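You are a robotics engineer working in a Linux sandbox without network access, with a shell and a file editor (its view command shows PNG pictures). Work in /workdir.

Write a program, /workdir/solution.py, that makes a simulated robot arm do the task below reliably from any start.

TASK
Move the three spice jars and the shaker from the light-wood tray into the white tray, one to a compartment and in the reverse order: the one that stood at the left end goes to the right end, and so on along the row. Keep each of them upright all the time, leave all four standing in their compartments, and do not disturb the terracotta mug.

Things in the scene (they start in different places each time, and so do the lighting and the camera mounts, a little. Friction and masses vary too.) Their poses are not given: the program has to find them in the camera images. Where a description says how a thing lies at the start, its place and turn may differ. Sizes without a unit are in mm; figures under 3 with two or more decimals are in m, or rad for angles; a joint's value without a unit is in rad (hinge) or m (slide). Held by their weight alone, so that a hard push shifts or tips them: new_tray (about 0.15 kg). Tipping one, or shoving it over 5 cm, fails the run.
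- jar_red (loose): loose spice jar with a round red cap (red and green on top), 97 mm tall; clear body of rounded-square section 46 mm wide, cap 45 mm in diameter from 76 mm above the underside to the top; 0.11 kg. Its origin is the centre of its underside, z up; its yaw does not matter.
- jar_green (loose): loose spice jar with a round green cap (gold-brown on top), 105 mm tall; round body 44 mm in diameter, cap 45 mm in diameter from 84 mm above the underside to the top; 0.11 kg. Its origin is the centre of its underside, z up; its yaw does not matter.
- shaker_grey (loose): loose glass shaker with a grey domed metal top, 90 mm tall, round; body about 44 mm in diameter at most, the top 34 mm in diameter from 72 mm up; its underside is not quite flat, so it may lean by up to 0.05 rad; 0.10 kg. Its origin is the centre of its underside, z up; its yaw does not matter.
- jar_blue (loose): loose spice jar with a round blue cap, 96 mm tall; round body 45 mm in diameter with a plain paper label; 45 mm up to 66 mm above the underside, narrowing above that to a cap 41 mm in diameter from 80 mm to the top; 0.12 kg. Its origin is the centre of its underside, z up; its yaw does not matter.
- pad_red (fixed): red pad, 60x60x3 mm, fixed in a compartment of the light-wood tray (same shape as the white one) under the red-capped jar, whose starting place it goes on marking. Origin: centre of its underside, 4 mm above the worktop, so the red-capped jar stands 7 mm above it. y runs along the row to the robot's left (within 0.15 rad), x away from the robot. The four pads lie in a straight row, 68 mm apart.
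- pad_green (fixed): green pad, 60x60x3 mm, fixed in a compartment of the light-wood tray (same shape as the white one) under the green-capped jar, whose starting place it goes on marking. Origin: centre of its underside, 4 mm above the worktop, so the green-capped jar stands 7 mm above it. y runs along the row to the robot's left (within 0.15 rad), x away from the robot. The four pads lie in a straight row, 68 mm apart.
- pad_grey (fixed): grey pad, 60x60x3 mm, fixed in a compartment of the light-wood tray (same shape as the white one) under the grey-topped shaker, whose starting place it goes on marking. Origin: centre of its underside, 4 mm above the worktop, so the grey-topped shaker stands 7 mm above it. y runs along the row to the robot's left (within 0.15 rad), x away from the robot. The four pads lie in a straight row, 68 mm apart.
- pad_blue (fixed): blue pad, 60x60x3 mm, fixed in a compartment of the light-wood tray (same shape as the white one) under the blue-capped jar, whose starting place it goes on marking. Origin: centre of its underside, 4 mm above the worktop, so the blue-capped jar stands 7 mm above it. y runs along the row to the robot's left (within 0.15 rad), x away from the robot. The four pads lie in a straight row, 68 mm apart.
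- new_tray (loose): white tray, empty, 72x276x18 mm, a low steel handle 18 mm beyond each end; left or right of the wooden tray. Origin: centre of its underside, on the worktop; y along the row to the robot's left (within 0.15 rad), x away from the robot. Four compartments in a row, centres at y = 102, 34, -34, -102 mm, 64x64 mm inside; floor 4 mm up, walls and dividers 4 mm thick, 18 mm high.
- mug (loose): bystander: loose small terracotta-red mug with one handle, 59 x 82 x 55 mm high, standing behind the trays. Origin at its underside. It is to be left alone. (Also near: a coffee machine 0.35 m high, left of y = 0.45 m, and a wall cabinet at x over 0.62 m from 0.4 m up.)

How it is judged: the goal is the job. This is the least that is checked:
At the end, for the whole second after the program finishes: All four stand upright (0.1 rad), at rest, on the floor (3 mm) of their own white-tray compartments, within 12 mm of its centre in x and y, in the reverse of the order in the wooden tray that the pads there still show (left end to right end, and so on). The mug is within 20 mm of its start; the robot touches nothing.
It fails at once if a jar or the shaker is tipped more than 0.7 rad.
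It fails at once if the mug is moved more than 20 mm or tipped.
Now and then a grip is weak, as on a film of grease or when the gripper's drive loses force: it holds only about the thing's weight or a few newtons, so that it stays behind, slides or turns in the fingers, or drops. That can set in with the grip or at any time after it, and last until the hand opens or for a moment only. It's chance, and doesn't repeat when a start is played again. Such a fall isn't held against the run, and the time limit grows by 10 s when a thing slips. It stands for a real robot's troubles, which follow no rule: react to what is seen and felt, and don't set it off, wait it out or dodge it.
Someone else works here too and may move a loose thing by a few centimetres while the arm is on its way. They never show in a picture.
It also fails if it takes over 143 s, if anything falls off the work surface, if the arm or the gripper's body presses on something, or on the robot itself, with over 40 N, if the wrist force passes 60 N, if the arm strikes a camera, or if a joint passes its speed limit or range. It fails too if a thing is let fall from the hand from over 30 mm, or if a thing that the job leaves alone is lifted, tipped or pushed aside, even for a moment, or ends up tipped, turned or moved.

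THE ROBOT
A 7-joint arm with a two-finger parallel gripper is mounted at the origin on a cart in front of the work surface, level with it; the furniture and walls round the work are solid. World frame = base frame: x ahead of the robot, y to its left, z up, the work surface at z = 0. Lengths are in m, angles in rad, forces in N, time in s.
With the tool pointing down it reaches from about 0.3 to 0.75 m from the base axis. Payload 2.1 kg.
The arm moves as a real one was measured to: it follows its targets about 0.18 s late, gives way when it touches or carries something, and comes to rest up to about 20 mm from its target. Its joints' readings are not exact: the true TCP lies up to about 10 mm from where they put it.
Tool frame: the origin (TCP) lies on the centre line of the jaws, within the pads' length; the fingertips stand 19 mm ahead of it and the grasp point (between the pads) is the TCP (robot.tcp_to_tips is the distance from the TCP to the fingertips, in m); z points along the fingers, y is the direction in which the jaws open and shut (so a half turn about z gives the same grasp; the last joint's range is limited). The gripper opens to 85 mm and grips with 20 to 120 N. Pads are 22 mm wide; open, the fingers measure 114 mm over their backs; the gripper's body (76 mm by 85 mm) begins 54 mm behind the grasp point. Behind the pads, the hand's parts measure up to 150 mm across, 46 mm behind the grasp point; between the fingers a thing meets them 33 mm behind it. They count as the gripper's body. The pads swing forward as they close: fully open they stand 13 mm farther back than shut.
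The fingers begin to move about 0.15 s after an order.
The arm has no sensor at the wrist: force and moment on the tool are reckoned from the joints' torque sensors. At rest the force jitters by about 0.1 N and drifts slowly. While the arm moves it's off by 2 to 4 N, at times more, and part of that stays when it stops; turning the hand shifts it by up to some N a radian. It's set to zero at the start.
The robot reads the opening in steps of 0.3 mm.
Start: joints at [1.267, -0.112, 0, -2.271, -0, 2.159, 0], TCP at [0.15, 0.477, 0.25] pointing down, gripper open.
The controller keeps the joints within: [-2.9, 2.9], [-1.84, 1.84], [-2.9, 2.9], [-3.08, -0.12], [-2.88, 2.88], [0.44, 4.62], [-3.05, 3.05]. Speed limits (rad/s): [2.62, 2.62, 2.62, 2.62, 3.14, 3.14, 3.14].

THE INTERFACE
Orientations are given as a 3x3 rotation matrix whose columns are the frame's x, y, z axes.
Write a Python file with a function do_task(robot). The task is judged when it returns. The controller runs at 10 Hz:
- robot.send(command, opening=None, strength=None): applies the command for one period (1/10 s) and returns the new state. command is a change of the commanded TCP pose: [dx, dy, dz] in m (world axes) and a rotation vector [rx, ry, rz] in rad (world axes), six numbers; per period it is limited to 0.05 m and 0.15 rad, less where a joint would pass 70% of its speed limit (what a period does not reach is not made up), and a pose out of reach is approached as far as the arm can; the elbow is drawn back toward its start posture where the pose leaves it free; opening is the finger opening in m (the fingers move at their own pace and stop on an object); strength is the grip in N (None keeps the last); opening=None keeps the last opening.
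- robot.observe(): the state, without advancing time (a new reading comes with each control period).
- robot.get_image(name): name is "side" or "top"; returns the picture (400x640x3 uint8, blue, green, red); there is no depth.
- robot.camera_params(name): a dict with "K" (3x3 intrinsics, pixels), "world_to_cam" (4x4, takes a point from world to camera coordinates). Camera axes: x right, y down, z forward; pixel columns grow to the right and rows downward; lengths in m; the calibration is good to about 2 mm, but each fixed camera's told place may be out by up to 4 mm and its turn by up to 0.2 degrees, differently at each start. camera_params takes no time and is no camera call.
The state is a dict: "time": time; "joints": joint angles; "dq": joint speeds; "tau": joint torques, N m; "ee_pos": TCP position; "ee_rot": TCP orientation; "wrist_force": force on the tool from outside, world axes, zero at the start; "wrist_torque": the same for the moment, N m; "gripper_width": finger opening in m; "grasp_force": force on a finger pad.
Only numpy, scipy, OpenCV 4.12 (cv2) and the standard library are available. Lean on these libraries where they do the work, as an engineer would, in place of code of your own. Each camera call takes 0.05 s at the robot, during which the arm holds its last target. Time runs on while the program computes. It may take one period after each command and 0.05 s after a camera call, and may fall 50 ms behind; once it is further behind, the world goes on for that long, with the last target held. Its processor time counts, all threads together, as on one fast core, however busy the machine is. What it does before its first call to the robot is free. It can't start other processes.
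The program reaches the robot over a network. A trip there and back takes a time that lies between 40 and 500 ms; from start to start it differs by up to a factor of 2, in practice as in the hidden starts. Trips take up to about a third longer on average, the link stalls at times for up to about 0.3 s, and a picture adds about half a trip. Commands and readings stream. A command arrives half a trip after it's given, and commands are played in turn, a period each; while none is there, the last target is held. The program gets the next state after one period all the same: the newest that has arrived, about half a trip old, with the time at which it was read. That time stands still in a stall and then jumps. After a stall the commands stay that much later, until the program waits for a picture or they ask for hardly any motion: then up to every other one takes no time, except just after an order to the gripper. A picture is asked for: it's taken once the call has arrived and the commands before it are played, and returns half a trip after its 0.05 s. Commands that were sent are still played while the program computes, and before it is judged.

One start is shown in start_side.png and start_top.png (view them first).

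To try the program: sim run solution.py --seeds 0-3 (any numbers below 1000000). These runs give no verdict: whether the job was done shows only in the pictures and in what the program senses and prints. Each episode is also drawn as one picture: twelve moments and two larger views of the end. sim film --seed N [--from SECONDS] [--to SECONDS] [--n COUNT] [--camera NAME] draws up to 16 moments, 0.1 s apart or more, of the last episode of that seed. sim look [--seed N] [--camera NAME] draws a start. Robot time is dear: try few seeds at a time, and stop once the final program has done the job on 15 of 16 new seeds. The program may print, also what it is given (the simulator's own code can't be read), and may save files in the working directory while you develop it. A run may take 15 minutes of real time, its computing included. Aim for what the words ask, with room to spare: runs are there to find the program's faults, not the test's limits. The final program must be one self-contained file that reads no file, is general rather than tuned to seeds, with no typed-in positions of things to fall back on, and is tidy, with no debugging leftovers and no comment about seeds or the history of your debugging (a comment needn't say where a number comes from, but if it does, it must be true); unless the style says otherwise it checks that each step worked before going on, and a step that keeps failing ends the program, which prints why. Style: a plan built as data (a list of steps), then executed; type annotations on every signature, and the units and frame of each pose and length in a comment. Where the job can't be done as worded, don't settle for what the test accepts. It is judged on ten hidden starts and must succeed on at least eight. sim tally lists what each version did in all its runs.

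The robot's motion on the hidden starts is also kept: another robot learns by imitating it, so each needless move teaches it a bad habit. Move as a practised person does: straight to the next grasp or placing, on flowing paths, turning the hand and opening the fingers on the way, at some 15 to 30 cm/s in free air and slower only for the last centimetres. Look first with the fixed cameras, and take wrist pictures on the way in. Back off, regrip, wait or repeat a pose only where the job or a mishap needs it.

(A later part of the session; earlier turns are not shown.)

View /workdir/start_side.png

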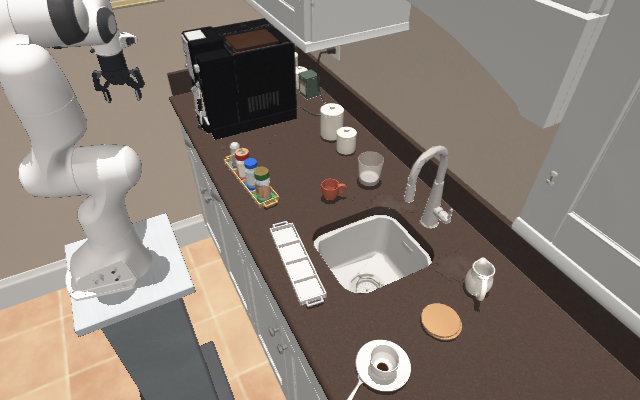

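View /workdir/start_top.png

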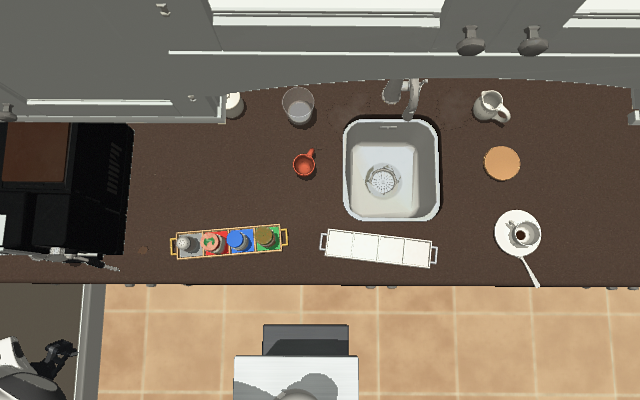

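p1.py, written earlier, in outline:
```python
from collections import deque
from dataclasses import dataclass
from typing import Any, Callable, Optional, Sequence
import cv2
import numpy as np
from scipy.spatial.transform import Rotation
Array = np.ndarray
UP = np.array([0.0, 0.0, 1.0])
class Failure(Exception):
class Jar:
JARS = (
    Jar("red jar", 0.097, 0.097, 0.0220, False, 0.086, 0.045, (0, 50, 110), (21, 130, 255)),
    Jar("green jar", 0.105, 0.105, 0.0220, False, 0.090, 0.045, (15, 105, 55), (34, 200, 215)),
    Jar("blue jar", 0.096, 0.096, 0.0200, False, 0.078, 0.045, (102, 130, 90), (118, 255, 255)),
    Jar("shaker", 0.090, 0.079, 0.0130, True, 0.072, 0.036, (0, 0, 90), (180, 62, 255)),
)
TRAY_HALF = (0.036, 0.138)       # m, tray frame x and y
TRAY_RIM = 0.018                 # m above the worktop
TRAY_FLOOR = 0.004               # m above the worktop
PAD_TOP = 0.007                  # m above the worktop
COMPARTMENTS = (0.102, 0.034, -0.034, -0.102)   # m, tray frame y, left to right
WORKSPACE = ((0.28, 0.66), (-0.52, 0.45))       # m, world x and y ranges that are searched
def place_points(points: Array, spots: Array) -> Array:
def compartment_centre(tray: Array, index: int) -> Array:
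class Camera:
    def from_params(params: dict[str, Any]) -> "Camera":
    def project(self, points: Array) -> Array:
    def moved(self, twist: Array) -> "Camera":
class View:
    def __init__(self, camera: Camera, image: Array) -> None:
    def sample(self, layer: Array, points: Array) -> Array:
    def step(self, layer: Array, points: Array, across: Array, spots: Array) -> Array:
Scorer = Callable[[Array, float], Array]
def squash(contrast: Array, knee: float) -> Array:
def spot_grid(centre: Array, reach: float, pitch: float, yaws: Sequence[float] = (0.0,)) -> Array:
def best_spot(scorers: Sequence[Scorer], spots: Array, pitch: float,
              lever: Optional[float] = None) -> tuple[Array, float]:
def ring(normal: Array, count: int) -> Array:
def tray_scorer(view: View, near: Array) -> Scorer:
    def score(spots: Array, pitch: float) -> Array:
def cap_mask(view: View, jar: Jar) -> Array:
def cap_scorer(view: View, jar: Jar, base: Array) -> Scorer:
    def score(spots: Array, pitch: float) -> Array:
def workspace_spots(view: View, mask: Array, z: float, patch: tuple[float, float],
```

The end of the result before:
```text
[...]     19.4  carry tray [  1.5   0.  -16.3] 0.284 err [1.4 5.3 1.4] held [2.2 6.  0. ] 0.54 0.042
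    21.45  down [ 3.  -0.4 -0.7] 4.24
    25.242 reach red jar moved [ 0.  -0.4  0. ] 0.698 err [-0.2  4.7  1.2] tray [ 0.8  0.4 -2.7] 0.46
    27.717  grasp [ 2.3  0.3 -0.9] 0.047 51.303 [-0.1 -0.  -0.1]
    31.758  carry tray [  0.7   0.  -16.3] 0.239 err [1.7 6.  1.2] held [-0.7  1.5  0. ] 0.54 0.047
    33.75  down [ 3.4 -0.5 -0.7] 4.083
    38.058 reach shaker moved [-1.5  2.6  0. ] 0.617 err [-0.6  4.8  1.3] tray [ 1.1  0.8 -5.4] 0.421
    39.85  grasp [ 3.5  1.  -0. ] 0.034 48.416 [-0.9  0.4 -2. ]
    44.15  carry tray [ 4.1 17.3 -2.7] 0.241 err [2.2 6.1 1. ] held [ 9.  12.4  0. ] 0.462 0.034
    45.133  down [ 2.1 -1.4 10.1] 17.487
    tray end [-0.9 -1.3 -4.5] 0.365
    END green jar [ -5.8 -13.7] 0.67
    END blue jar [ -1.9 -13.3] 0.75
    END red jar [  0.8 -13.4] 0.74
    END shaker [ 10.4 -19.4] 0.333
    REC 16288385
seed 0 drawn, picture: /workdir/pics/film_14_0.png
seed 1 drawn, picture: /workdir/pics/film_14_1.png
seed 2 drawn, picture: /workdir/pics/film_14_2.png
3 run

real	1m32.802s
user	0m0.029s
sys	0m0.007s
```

```bash
cd /workdir; cat > v4.py <<'E'
from p1 import *
import pickle,sys
rows=[]
for k in sys.argv[1:]:
    d=pickle.load(open(f'data/r{k}.pkl','rb'));cam=Camera.from_params(d['cam']['side']);r=[]
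    for n,im,s,i in d['pics'][2:]:
        if n!='side':continue
        u=cam.project(s['ee_pos']-.05*UP);k=2.7
        r.append(cv2.warpAffine(im,np.array([[k,0,120-k*u[0]],[0,k,170-k*u[1]]]),(240,340),flags=cv2.INTER_CUBIC))
    r=r[:8]+[r[0]*0]*(8-len(r));rows.append(np.hstack(r))
cv2.imwrite('t.png',np.vstack(rows))
E
python3 v4.py 16291578 16294032 16288385
cat > l.py <<'E'
import pickle,sys,numpy as np
np.set_printoptions(precision=1,suppress=True,linewidth=180,floatmode='fixed')
d=pickle.load(open(f'data/r{sys.argv[1]}.pkl','rb'));c=d['pics'][0][2]['ee_pos'].copy()
for i,(u,o,s) in enumerate(d['log']):
    c=c+u[:3]
    if float(sys.argv[2])<s['time']<float(sys.argv[3]):
        for p in d['pics']:
            if p[3]==i:print('   pic',p[0],p[2]['time'],p[2]['ee_pos']*1e3)
        print('%.2f'%s['time'],c*1e3,s['ee_pos']*1e3,s['ee_rot'][:2,2]*1e3,s['wrist_force'],round(o,3),'%.1f %.0f'%(s['gripper_width']*1e3,s['grasp_force']))
E
python3 l.py 16294032 44 54
```

View /workdir/t.png

View /workdir/pics/film_14_2.png

```text
44.08 [ 419.1 -172.3  147.5] [ 406.0 -166.6  150.8] [-9.6 21.0] [1.5 1.2 0.5] 0.08 80.0 0
   pic top 44.6167 [ 411.9 -164.1  148.1]
   pic side 44.9917 [ 412.2 -164.2  147.1]
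45.17 [ 418.9 -174.1  144.5] [ 412.2 -164.3  147.1] [-0.1  6.4] [ 1.1  0.8 -1.0] 0.08 80.0 0
45.27 [ 419.4 -175.5  135.2] [ 412.2 -164.3  147.1] [-0.1  6.4] [ 1.0  0.8 -1.0] 0.08 80.0 0
45.37 [ 420.2 -176.3  122.0] [ 412.2 -164.3  147.1] [-0.1  6.3] [ 1.2  1.0 -0.9] 0.08 80.0 0
45.46 [ 421.5 -177.3  113.3] [ 412.2 -164.7  146.9] [0.1 5.9] [ 1.3  1.1 -0.7] 0.08 80.0 0
45.56 [ 422.3 -178.4  107.1] [ 412.6 -166.4  144.8] [1.5 3.6] [1.3 1.7 1.2] 0.08 80.0 0
45.66 [ 423.0 -179.0  101.5] [ 413.8 -168.8  138.8] [ 3.1 -1.1] [1.0 1.3 1.0] 0.08 80.0 0
45.77 [ 423.5 -179.0   99.0] [ 415.3 -171.2  127.9] [ 1.9 -7.3] [1.7 1.0 0.7] 0.08 80.0 0
45.87 [ 423.8 -178.6   99.0] [ 415.7 -172.5  116.8] [ -2.4 -11.9] [0.4 1.6 0.8] 0.08 80.0 0
45.94 [ 424.1 -178.2   98.9] [ 415.6 -173.0  109.7] [ -6.3 -14.0] [1.3 2.5 1.1] 0.08 80.0 0
46.06 [ 424.5 -178.0   98.9] [ 415.3 -173.6  102.0] [-10.2 -16.1] [0.7 2.2 0.3] 0.08 80.0 0
46.15 [ 424.9 -177.7   98.9] [ 415.0 -173.8   98.7] [-12.4 -16.6] [ 1.2  1.9 -0.0] 0.08 80.0 0
46.18 [ 425.4 -177.2   98.9] [ 415.0 -173.8   98.1] [-13.1 -16.6] [ 1.1  0.9 -0.2] 0.08 80.0 0
46.33 [ 425.8 -176.8   98.9] [ 415.6 -173.7   97.9] [-12.2 -14.8] [0.6 1.4 1.1] 0.08 80.0 0
46.44 [ 426.0 -176.5   98.8] [ 416.5 -173.5   98.4] [ -9.6 -12.1] [0.8 1.3 0.9] 0.08 80.0 0
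46.57 [ 426.1 -176.2   98.5] [ 417.1 -173.2   98.7] [-7.4 -8.6] [ 1.0  0.5 -0.1] 0.08 80.0 0
46.67 [ 426.1 -176.2   98.5] [ 417.4 -172.8   98.7] [-5.6 -5.8] [0.5 0.7 0.0] 0.0 80.0 0
46.76 [ 426.1 -176.2   98.5] [ 417.8 -172.4   98.8] [-3.9 -3.4] [1.4 1.3 0.1] 0.0 80.0 0
46.85 [ 426.1 -176.2   98.5] [ 418.1 -172.1   98.8] [-2.4 -1.5] [1.2 1.0 0.2] 0.0 80.0 0
46.96 [ 426.1 -176.2   98.5] [ 418.3 -171.9   98.9] [-1.2 -0.1] [ 1.3  1.2 -0.0] 0.0 79.3 0
47.07 [ 426.1 -176.2   98.5] [ 418.4 -171.9   98.9] [-0.9  0.2] [1.0 0.9 0.2] 0.0 65.2 0
47.16 [ 426.1 -176.2   98.5] [ 418.4 -171.9   98.9] [-0.8  0.3] [1.1 1.1 0.3] 0.0 51.8 0
47.25 [ 426.1 -176.2   98.5] [ 419.5 -172.3   99.8] [ 2.1 -0.5] [ 1.4  0.8 -1.1] 0.0 43.8 52
47.37 [ 425.5 -176.0  100.7] [ 419.4 -172.4   99.3] [ 1.2 -0.1] [ 0.8  0.7 -1.2] 0.0 43.8 52
47.45 [ 425.2 -175.8  109.4] [ 419.4 -172.4   99.3] [ 1.3 -0.1] [0.3 0.5 0.3] 0.0 43.8 52
47.57 [ 424.9 -175.6  123.8] [ 419.4 -172.4   99.3] [1.3 0.1] [0.3 0.5 0.7] 0.0 43.8 52
47.67 [ 425.0 -174.0  141.2] [ 419.4 -172.4   99.3] [1.4 0.2] [0.3 0.6 0.8] 0.0 43.8 52
47.70 [ 426.2 -165.6  153.4] [ 419.4 -172.5   99.3] [1.4 0.2] [0.3 0.7 0.7] 0.0 43.8 52
47.84 [ 428.6 -149.8  160.9] [ 419.9 -172.9   99.8] [ 2.7 -0.1] [ 0.3  1.3 -2.0] 0.0 43.8 52
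47.97 [ 432.1 -126.6  163.6] [ 421.6 -173.8  105.6] [3.3 1.0] [ 0.9  2.0 -3.0] 0.0 44.9 13
48.04 [435.9 -99.3 163.6] [ 422.8 -173.6  114.0] [1.9 3.7] [ 1.5  1.6 -2.0] 0.0 43.8 54
48.16 [439.5 -72.0 163.6] [ 425.5 -169.4  131.7] [4.3 7.0] [ 0.9 -0.9 -1.4] 0.0 43.8 54
48.24 [442.5 -45.8 163.7] [ 427.7 -161.3  143.6] [8.0 7.6] [ 0.7 -0.0 -0.9] 0.0 43.8 54
48.37 [445.5 -20.2 164.8] [ 433.6 -140.0  156.1] [11.4  5.7] [ 1.3 -0.5 -0.7] 0.0 43.8 54
48.47 [448.4   7.6 165.9] [ 439.6 -114.7  159.8] [12.3  2.8] [ 1.3 -0.7 -0.4] 0.0 43.8 54
48.56 [451.0  35.4 166.1] [444.0 -87.7 159.4] [10.0  0.5] [ 1.4  0.7 -0.9] 0.0 43.8 54
48.66 [453.4  60.2 166.0] [446.9 -58.0 157.8] [ 5.8 -0.9] [ 1.0  1.3 -1.8] 0.0 43.8 54
48.77 [455.6  78.6 164.9] [449.3 -28.1 157.3] [ 4.6 -2.4] [ 2.3  1.7 -0.7] 0.0 43.8 54
48.87 [457.2  90.8 161.4] [450.1  -1.4 157.2] [ 4.3 -3.4] [ 1.6  0.7 -0.9] 0.0 43.8 54
48.96 [458.0  94.7 153.9] [449.8  22.9 157.3] [ 4.9 -4.5] [ 2.1 -0.6 -1.2] 0.0 43.8 54
49.06 [458.9  94.6 146.1] [449.7  48.3 158.6] [ 8.7 -6.2] [ 0.8  1.1 -1.2] 0.0 43.8 54
49.16 [460.5  94.3 143.6] [449.7  69.8 160.5] [13.7 -6.9] [ 1.8  1.6 -0.1] 0.0 43.8 54
49.27 [462.5  94.0 143.4] [449.6  86.1 160.5] [14.7 -6.1] [ 0.4  1.9 -1.1] 0.0 43.8 54
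49.31 [464.8  93.4 142.8] [449.3  89.9 159.3] [12.5 -5.5] [ 2.4  1.2 -1.4] 0.0 43.8 54
49.47 [467.0  93.0 142.6] [448.2  94.4 150.4] [-1.9 -2.5] [ 1.3  1.0 -0.6] 0.0 43.8 54
49.56 [469.7  93.6 143.3] [448.9  93.8 144.6] [-8.2  0.2] [ 1.7  1.7 -0.8] 0.0 43.8 54
49.66 [472.1  94.7 143.4] [450.6  92.5 140.8] [-14.2   2.8] [0.3 1.7 0.2] 0.0 43.8 54
49.76 [474.0  95.7 143.2] [453.3  91.6 139.5] [-16.1   5.0] [ 0.9  0.0 -0.9] 0.0 43.8 54
   pic top 50.1833 [464.1  94.6 141.2]
   pic side 50.625 [465.2  95.4 140.6]
50.77 [471.7  95.4 140.3] [465.2  95.4 140.6] [-9.1 12.0] [0.4 0.5 0.4] 0.0 43.8 54
50.87 [471.0  95.3 131.9] [465.2  95.4 140.6] [-9.1 12.0] [0.4 0.6 0.5] 0.0 43.8 54
50.98 [471.4  95.6 120.8] [465.2  95.4 140.6] [-9.1 12.0] [0.3 0.6 0.4] 0.0 43.8 54
51.09 [472.2  96.2 114.7] [465.0  95.5 140.3] [-9.8 12.0] [1.0 0.9 0.4] 0.0 43.8 54
51.17 [472.1  96.4 110.8] [464.9  96.0 138.9] [-10.8  12.2] [ 0.2  0.5 -0.1] 0.0 43.8 54
51.26 [471.8  96.4 106.9] [465.8  96.6 135.3] [-9.4 11.6] [ 0.4  1.1 -0.3] 0.0 43.8 54
51.35 [471.4  96.3 103.1] [467.0  97.2 128.3] [-7.4 10.3] [0.8 1.3 0.0] 0.0 43.8 54
51.42 [471.0  96.2 101.2] [467.7  97.7 121.4] [-7.7  9.4] [ 0.7  2.2 -0.4] 0.0 43.8 54
51.58 [471.0  96.2 100.2] [468.1  98.2 109.9] [-10.0   7.2] [ 1.0  1.3 -0.5] 0.0 43.8 54
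51.68 [471.0  96.2  99.2] [468.4  98.4 104.7] [-9.7  5.2] [ 0.6  1.3 -1.2] 0.0 43.8 54
51.79 [471.0  96.2  98.2] [468.3  98.4 101.5] [-8.8  3.3] [ 1.6  1.4 -0.4] 0.0 43.8 54
51.88 [471.0  96.2  97.2] [468.1  98.4  99.9] [-8.4  2.4] [ 1.5  2.0 -0.2] 0.0 43.8 54
51.98 [471.0  96.2  96.2] [468.3  98.5  99.6] [-7.2  2.2] [0.9 1.4 0.1] 0.0 43.8 54
52.08 [471.0  96.2  95.2] [468.4  98.5  99.6] [-6.2  1.9] [0.9 1.1 0.4] 0.0 43.8 54
52.19 [471.0  96.2  94.2] [468.6  98.5  99.5] [-5.2  1.7] [0.8 1.3 1.0] 0.0 43.8 54
52.28 [471.0  96.2  93.2] [468.8  98.5  99.5] [-4.2  1.5] [0.6 0.8 1.5] 0.0 43.8 54
52.39 [471.0  96.2  92.2] [469.0  98.5  99.5] [-2.9  1.4] [0.5 1.0 2.1] 0.0 43.8 54
52.48 [471.0  96.2  91.2] [469.1  98.5  99.4] [-1.9  1.2] [0.2 1.2 2.6] 0.0 43.8 54
52.57 [471.0  96.2  90.2] [469.3  98.5  99.4] [-1.0  1.1] [0.3 1.0 3.5] 0.0 43.8 54
52.62 [471.0  96.2  89.2] [469.4  98.5  99.4] [-0.4  1.1] [0.3 1.2 3.8] 0.0 43.8 54
52.62 [471.0  96.2  88.2] [469.4  98.5  99.4] [-0.4  1.1] [0.3 1.2 3.8] 0.0 43.8 54
52.87 [471.0  96.2  87.2] [470.0  98.5  99.3] [2.5 0.9] [-0.5  1.4  5.0] 0.0 43.8 54
52.99 [471.0  96.2  87.2] [470.3  98.6  99.3] [3.7 0.8] [-0.8  1.4  5.3] 0.08 43.8 55
53.09 [471.0  96.2  87.2] [470.5  98.6  99.3] [4.3 0.8] [-0.9  1.5  6.1] 0.08 43.8 55
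53.17 [471.0  96.2  87.2] [470.6  98.6  99.2] [5.1 0.8] [-1.0  1.7  6.6] 0.08 43.8 55
53.27 [471.0  96.2  87.2] [470.9  98.6  99.2] [6.2 0.7] [-1.0  1.5  7.2] 0.08 43.8 55
53.39 [471.0  96.2  87.2] [471.0  98.6  99.0] [6.9 0.6] [0.3 1.5 1.8] 0.08 46.2 0
53.48 [471.0  96.2  87.2] [470.0  98.3  96.1] [3.8 0.2] [0.8 1.6 1.3] 0.08 58.0 0
53.58 [469.6  95.8  85.6] [468.9  98.1  91.6] [-0.3 -0.0] [0.6 1.7 0.3] 0.08 72.5 0
53.68 [468.9  95.6  93.3] [468.4  97.9  88.5] [-3.0 -0.3] [0.1 1.0 0.8] 0.08 80.0 0
53.76 [468.6  95.6 110.1] [468.2  97.8  87.6] [-3.8 -0.5] [0.3 0.7 0.9] 0.08 80.0 0
53.88 [468.4  95.4 132.2] [468.2  97.8  87.5] [-3.7 -0.8] [0.3 0.4 1.1] 0.08 80.0 0
53.98 [466.8  90.7 152.7] [468.2  97.8  87.5] [-3.6 -1.1] [0.5 0.5 1.2] 0.08 80.0 0
```

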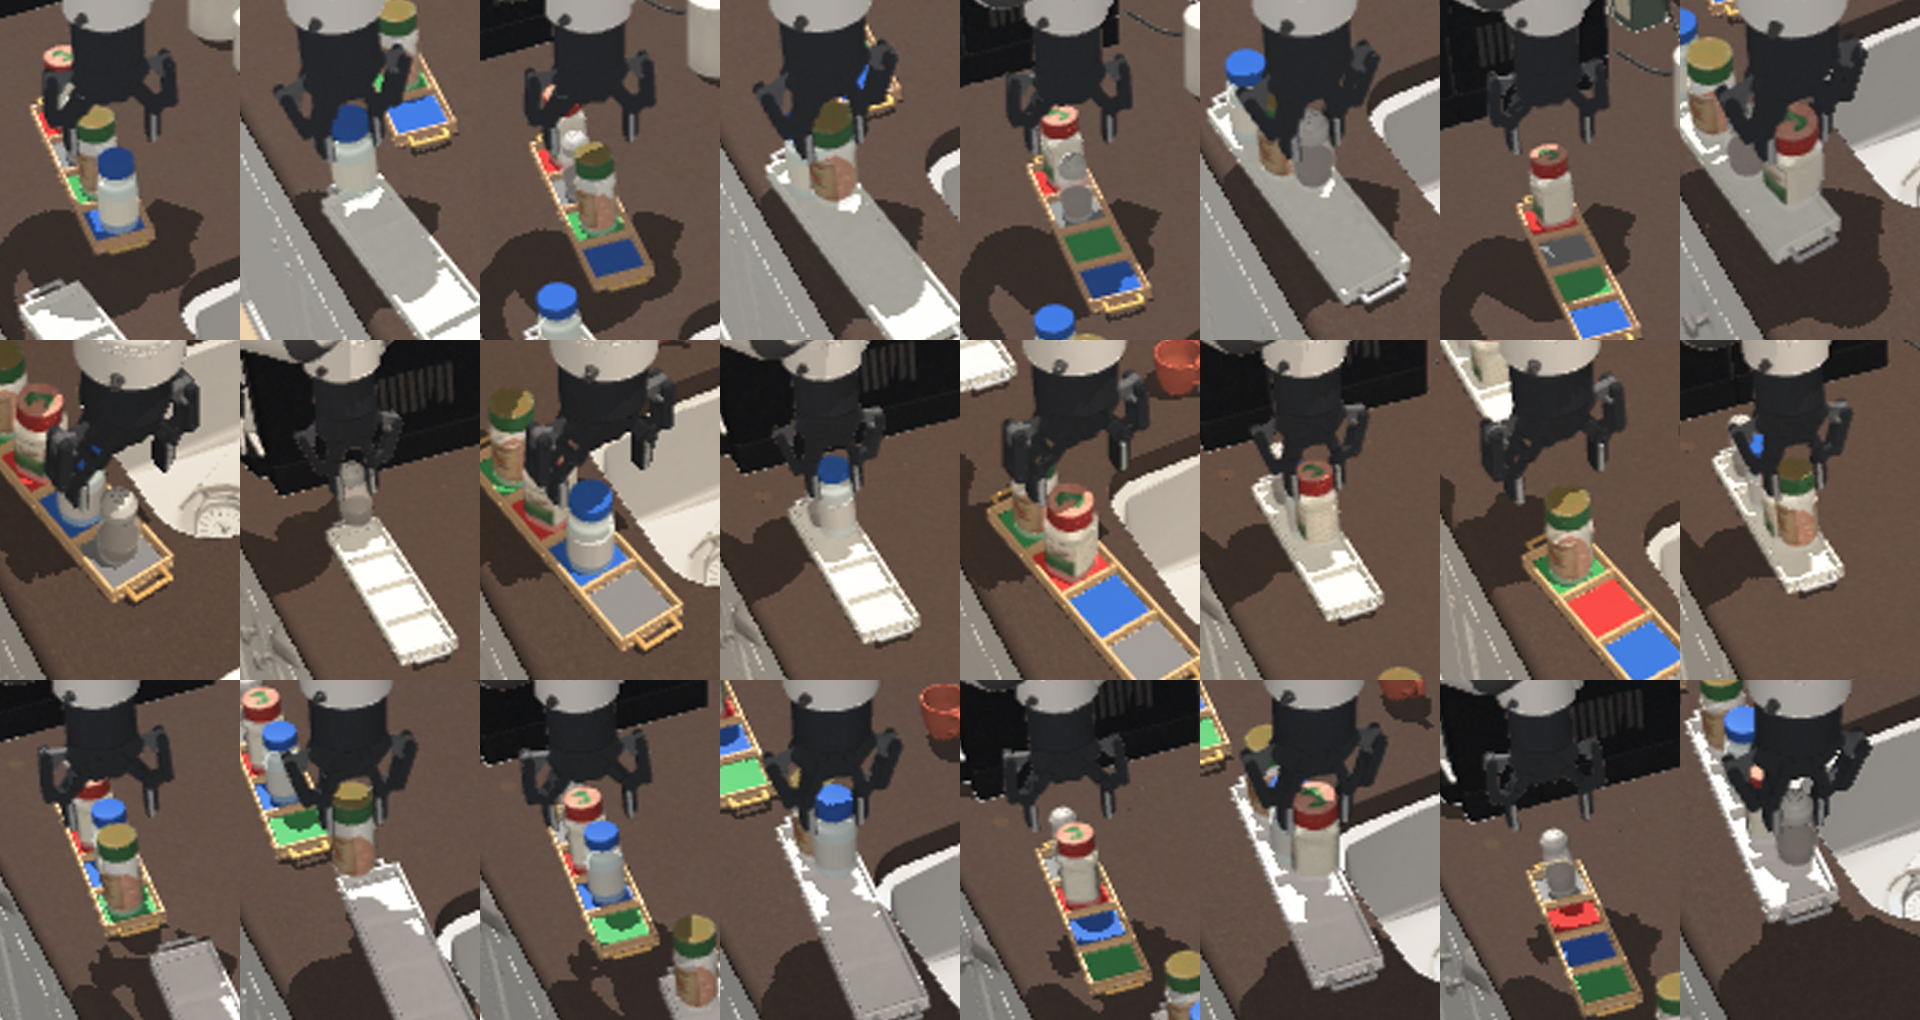

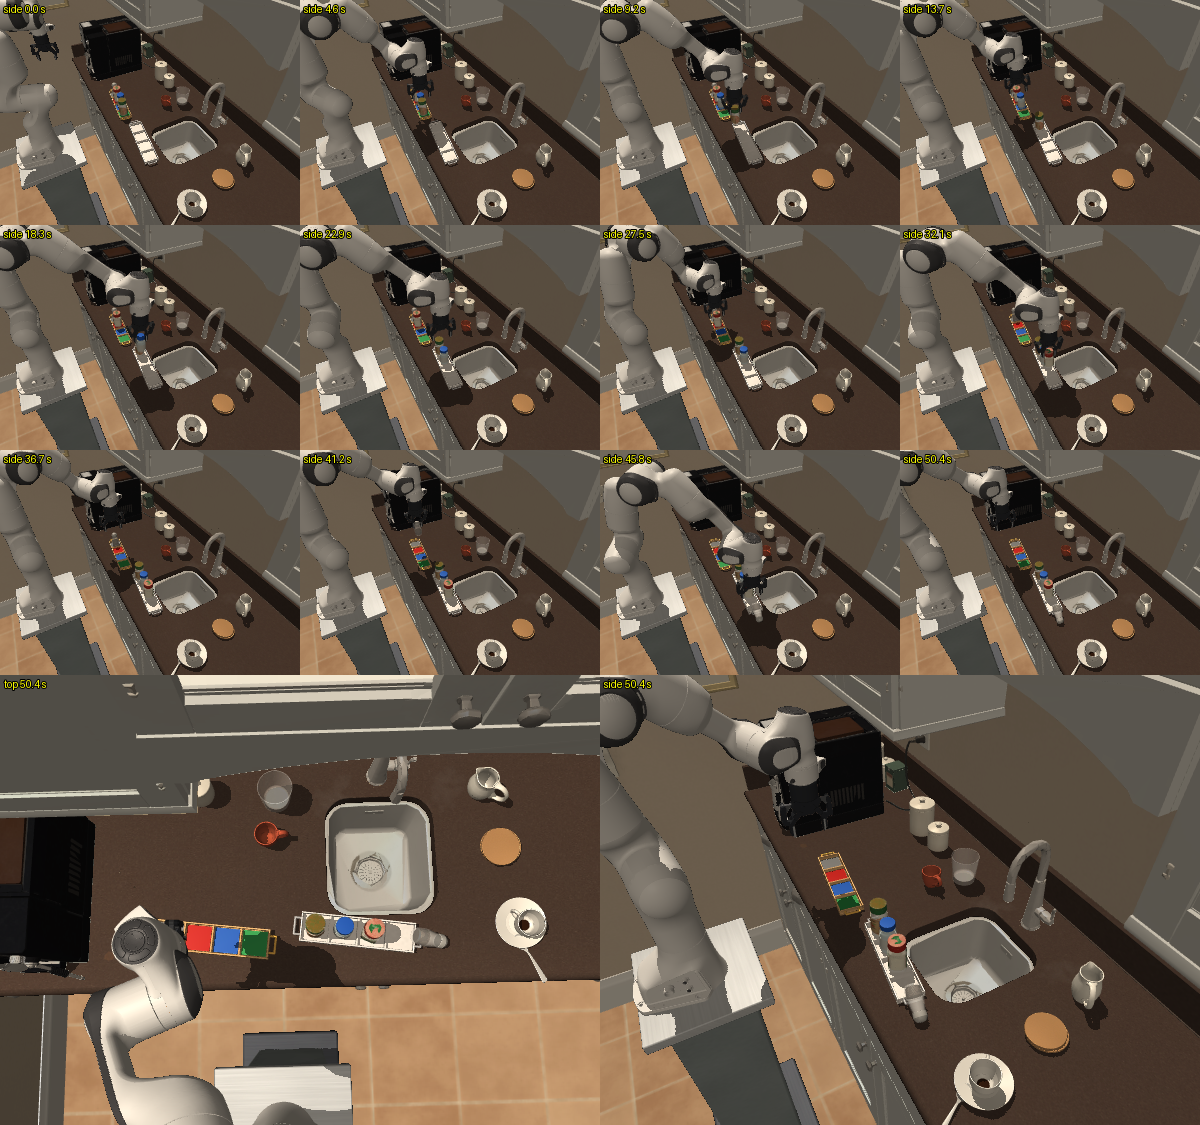

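```bash
cd /workdir; cat p1.py p2.py p3.py > lib.py; cat > a5.py <<'E'
from lib import *
import pickle,glob
np.set_printoptions(precision=2,suppress=True,linewidth=180)
def load(f):
    d=pickle.load(open(f,'rb'));s0=d['pics'][0][2];c=s0['ee_pos'].copy();R=Rotation.from_matrix(s0['ee_rot']);C=[];T=[]
    for u,o,s in d['log']:
        c=c+u[:3];R=Rotation.from_rotvec(u[3:])*R;C.append(np.r_[c,np.cross(-UP,R.as_matrix()[:,2])[:2]]);T.append(s['time'])
    C=np.array(C);T=np.array(T);cuts=sorted({p[3] for p in d['pics']}|{len(T)})
    rows=[]
    for a,b in zip(cuts,cuts[1:]):
        k=np.arange(a,b);ts=k*.1+np.median(T[a:b]-k*.1)
        for i in range(a+4,b-1):
            s=d['log'][i][2];dt=T[i+1]-T[i-1]
            if not .14<dt<.26:continue
            dq=(d['log'][i+1][2]['joints']-d['log'][i-1][2]['joints'])/dt;ddq=(d['log'][i+1][2]['dq']-d['log'][i-1][2]['dq'])/dt
            F=link_frames(s['joints']);J=np.vstack([point_jacobian(F,6,s['ee_pos']),F[:,:3,2].T])
            x=np.r_[s['ee_pos'],np.cross(-UP,s['ee_rot'][:,2])[:2]]
            if s['wrist_force'][2]>3 or np.linalg.norm(J[:3]@dq)<.015:continue
            rows.append((J,s['dq'],ddq,np.array([[np.interp(T[i]-L,ts,C[a:b,m]) for m in range(5)] for L in np.arange(.1,.45,.02)])-x,s['grasp_force']>5))
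    return rows
W=np.r_[1e3,1e3,1e3,200,200]
for f in sorted(glob.glob('data/r*.pkl'))[-4:]:
  rows=load(f)
  for kx,kr in((0,0),(400,15),(750,15)):
    A=[];Y=[]
    for J,dq,ddq,e,h in rows:
        K=J.T@np.diag([kx]*3+[kr]*3)@J+np.diag([40,30,50,25,35,25,10]);G=(J@np.linalg.inv(K))[:5]
        v=J[:3]@dq;P=np.eye(5);P[:3,:3]-=.8*np.outer(v,v)/(v@v+.002);P=np.diag(W)@P
        A.append(P@np.c_[G*np.tanh(dq/.01),G*dq,G@J[:3].T@v,G@J[:3].T@J[:3]@ddq,G@J[2]*h,np.eye(5)]);Y.append(P@e.T)
    A=np.vstack(A);Y=np.vstack(Y);x,r,*_=np.linalg.lstsq(A,Y);i=r.argmin()
    print(kx,.1+.02*i,x[:7,i],x[7:17,i],x[17:,i]*1e3,(Y-A@x)[:,i].reshape(-1,5).std(0))
E
python3 a5.py
```

```text
0 0.36 [ 0.19  0.06  0.11  0.1   0.68  0.34 -0.87] [-0.18  3.07  2.59  2.86 -1.16  0.64  1.75 -4.64  0.12  0.09] [-0.45 -2.7   2.34 -7.26 -3.64] [2.76 2.27 2.25 1.5  1.25]
400 0.33999999999999997 [ 0.59  0.69  0.4   0.88  1.12  0.84 -0.14] [-3.24  3.82  1.62  4.74 -1.59 -0.41  1.61  0.99  2.07  1.1 ] [-0.13 -2.62  2.43 -7.74 -4.24] [2.5  2.22 2.25 1.31 1.54]
750 0.33999999999999997 [ 1.02  1.    0.66  1.02  1.18  0.98 -0.13] [-16.01   4.08  -5.88   3.33  -2.53  -0.26   3.62  21.04   3.43   1.97] [-0.26 -2.74  2.58 -7.33 -4.95] [2.97 2.22 2.32 1.45 1.84]
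0 0.44000000000000006 [0.12 0.05 0.08 0.11 0.65 0.32 0.93] [ 1.75  3.91  3.84  3.53  0.39  1.63 -1.36 -4.44  0.18  0.14] [-0.36 -2.02  1.46 -7.05 -4.95] [3.   2.58 2.99 1.57 1.2 ]
400 0.44000000000000006 [ 0.29  0.8   0.16  0.84  1.21  0.74 -0.16] [-1.45  3.71  0.79  4.4  -2.12  0.34  1.91  8.05  2.69  1.3 ] [-0.02 -1.97  1.91 -7.82 -5.6 ] [2.84 2.64 2.95 1.34 1.66]
750 0.44000000000000006 [ 0.61  1.14  0.36  0.95  1.26  0.84 -0.14] [-13.04   3.92  -5.67   3.14  -2.92   0.4    3.54  32.34   4.49   1.87] [-0.14 -2.06  2.2  -7.54 -6.4 ] [3.29 2.67 2.99 1.5  1.9 ]
0 0.44000000000000006 [0.14 0.12 0.22 0.12 0.5  0.33 0.7 ] [ 1.91  3.27  2.4   3.19  1.27  1.08 -0.63 -4.53  0.17  0.14] [-0.81 -2.23  1.78 -8.13 -5.99] [2.88 2.48 2.48 1.77 1.25]
400 0.44000000000000006 [ 0.52  0.89  0.54  0.83  1.    0.82 -0.03] [ 0.61  3.24  1.18  4.96 -0.55  0.18  0.67  3.74  2.5   1.87] [-0.42 -2.36  1.83 -8.65 -5.54] [2.38 2.28 2.46 1.42 1.77]
750 0.44000000000000006 [0.38 1.4  0.19 0.91 1.   1.   0.12] [-2.55  2.82  0.79  4.36 -0.95  0.13  0.92 19.3   4.09  3.21] [-0.57 -2.44  1.83 -8.29 -5.51] [2.98 2.24 2.54 1.56 2.23]
```

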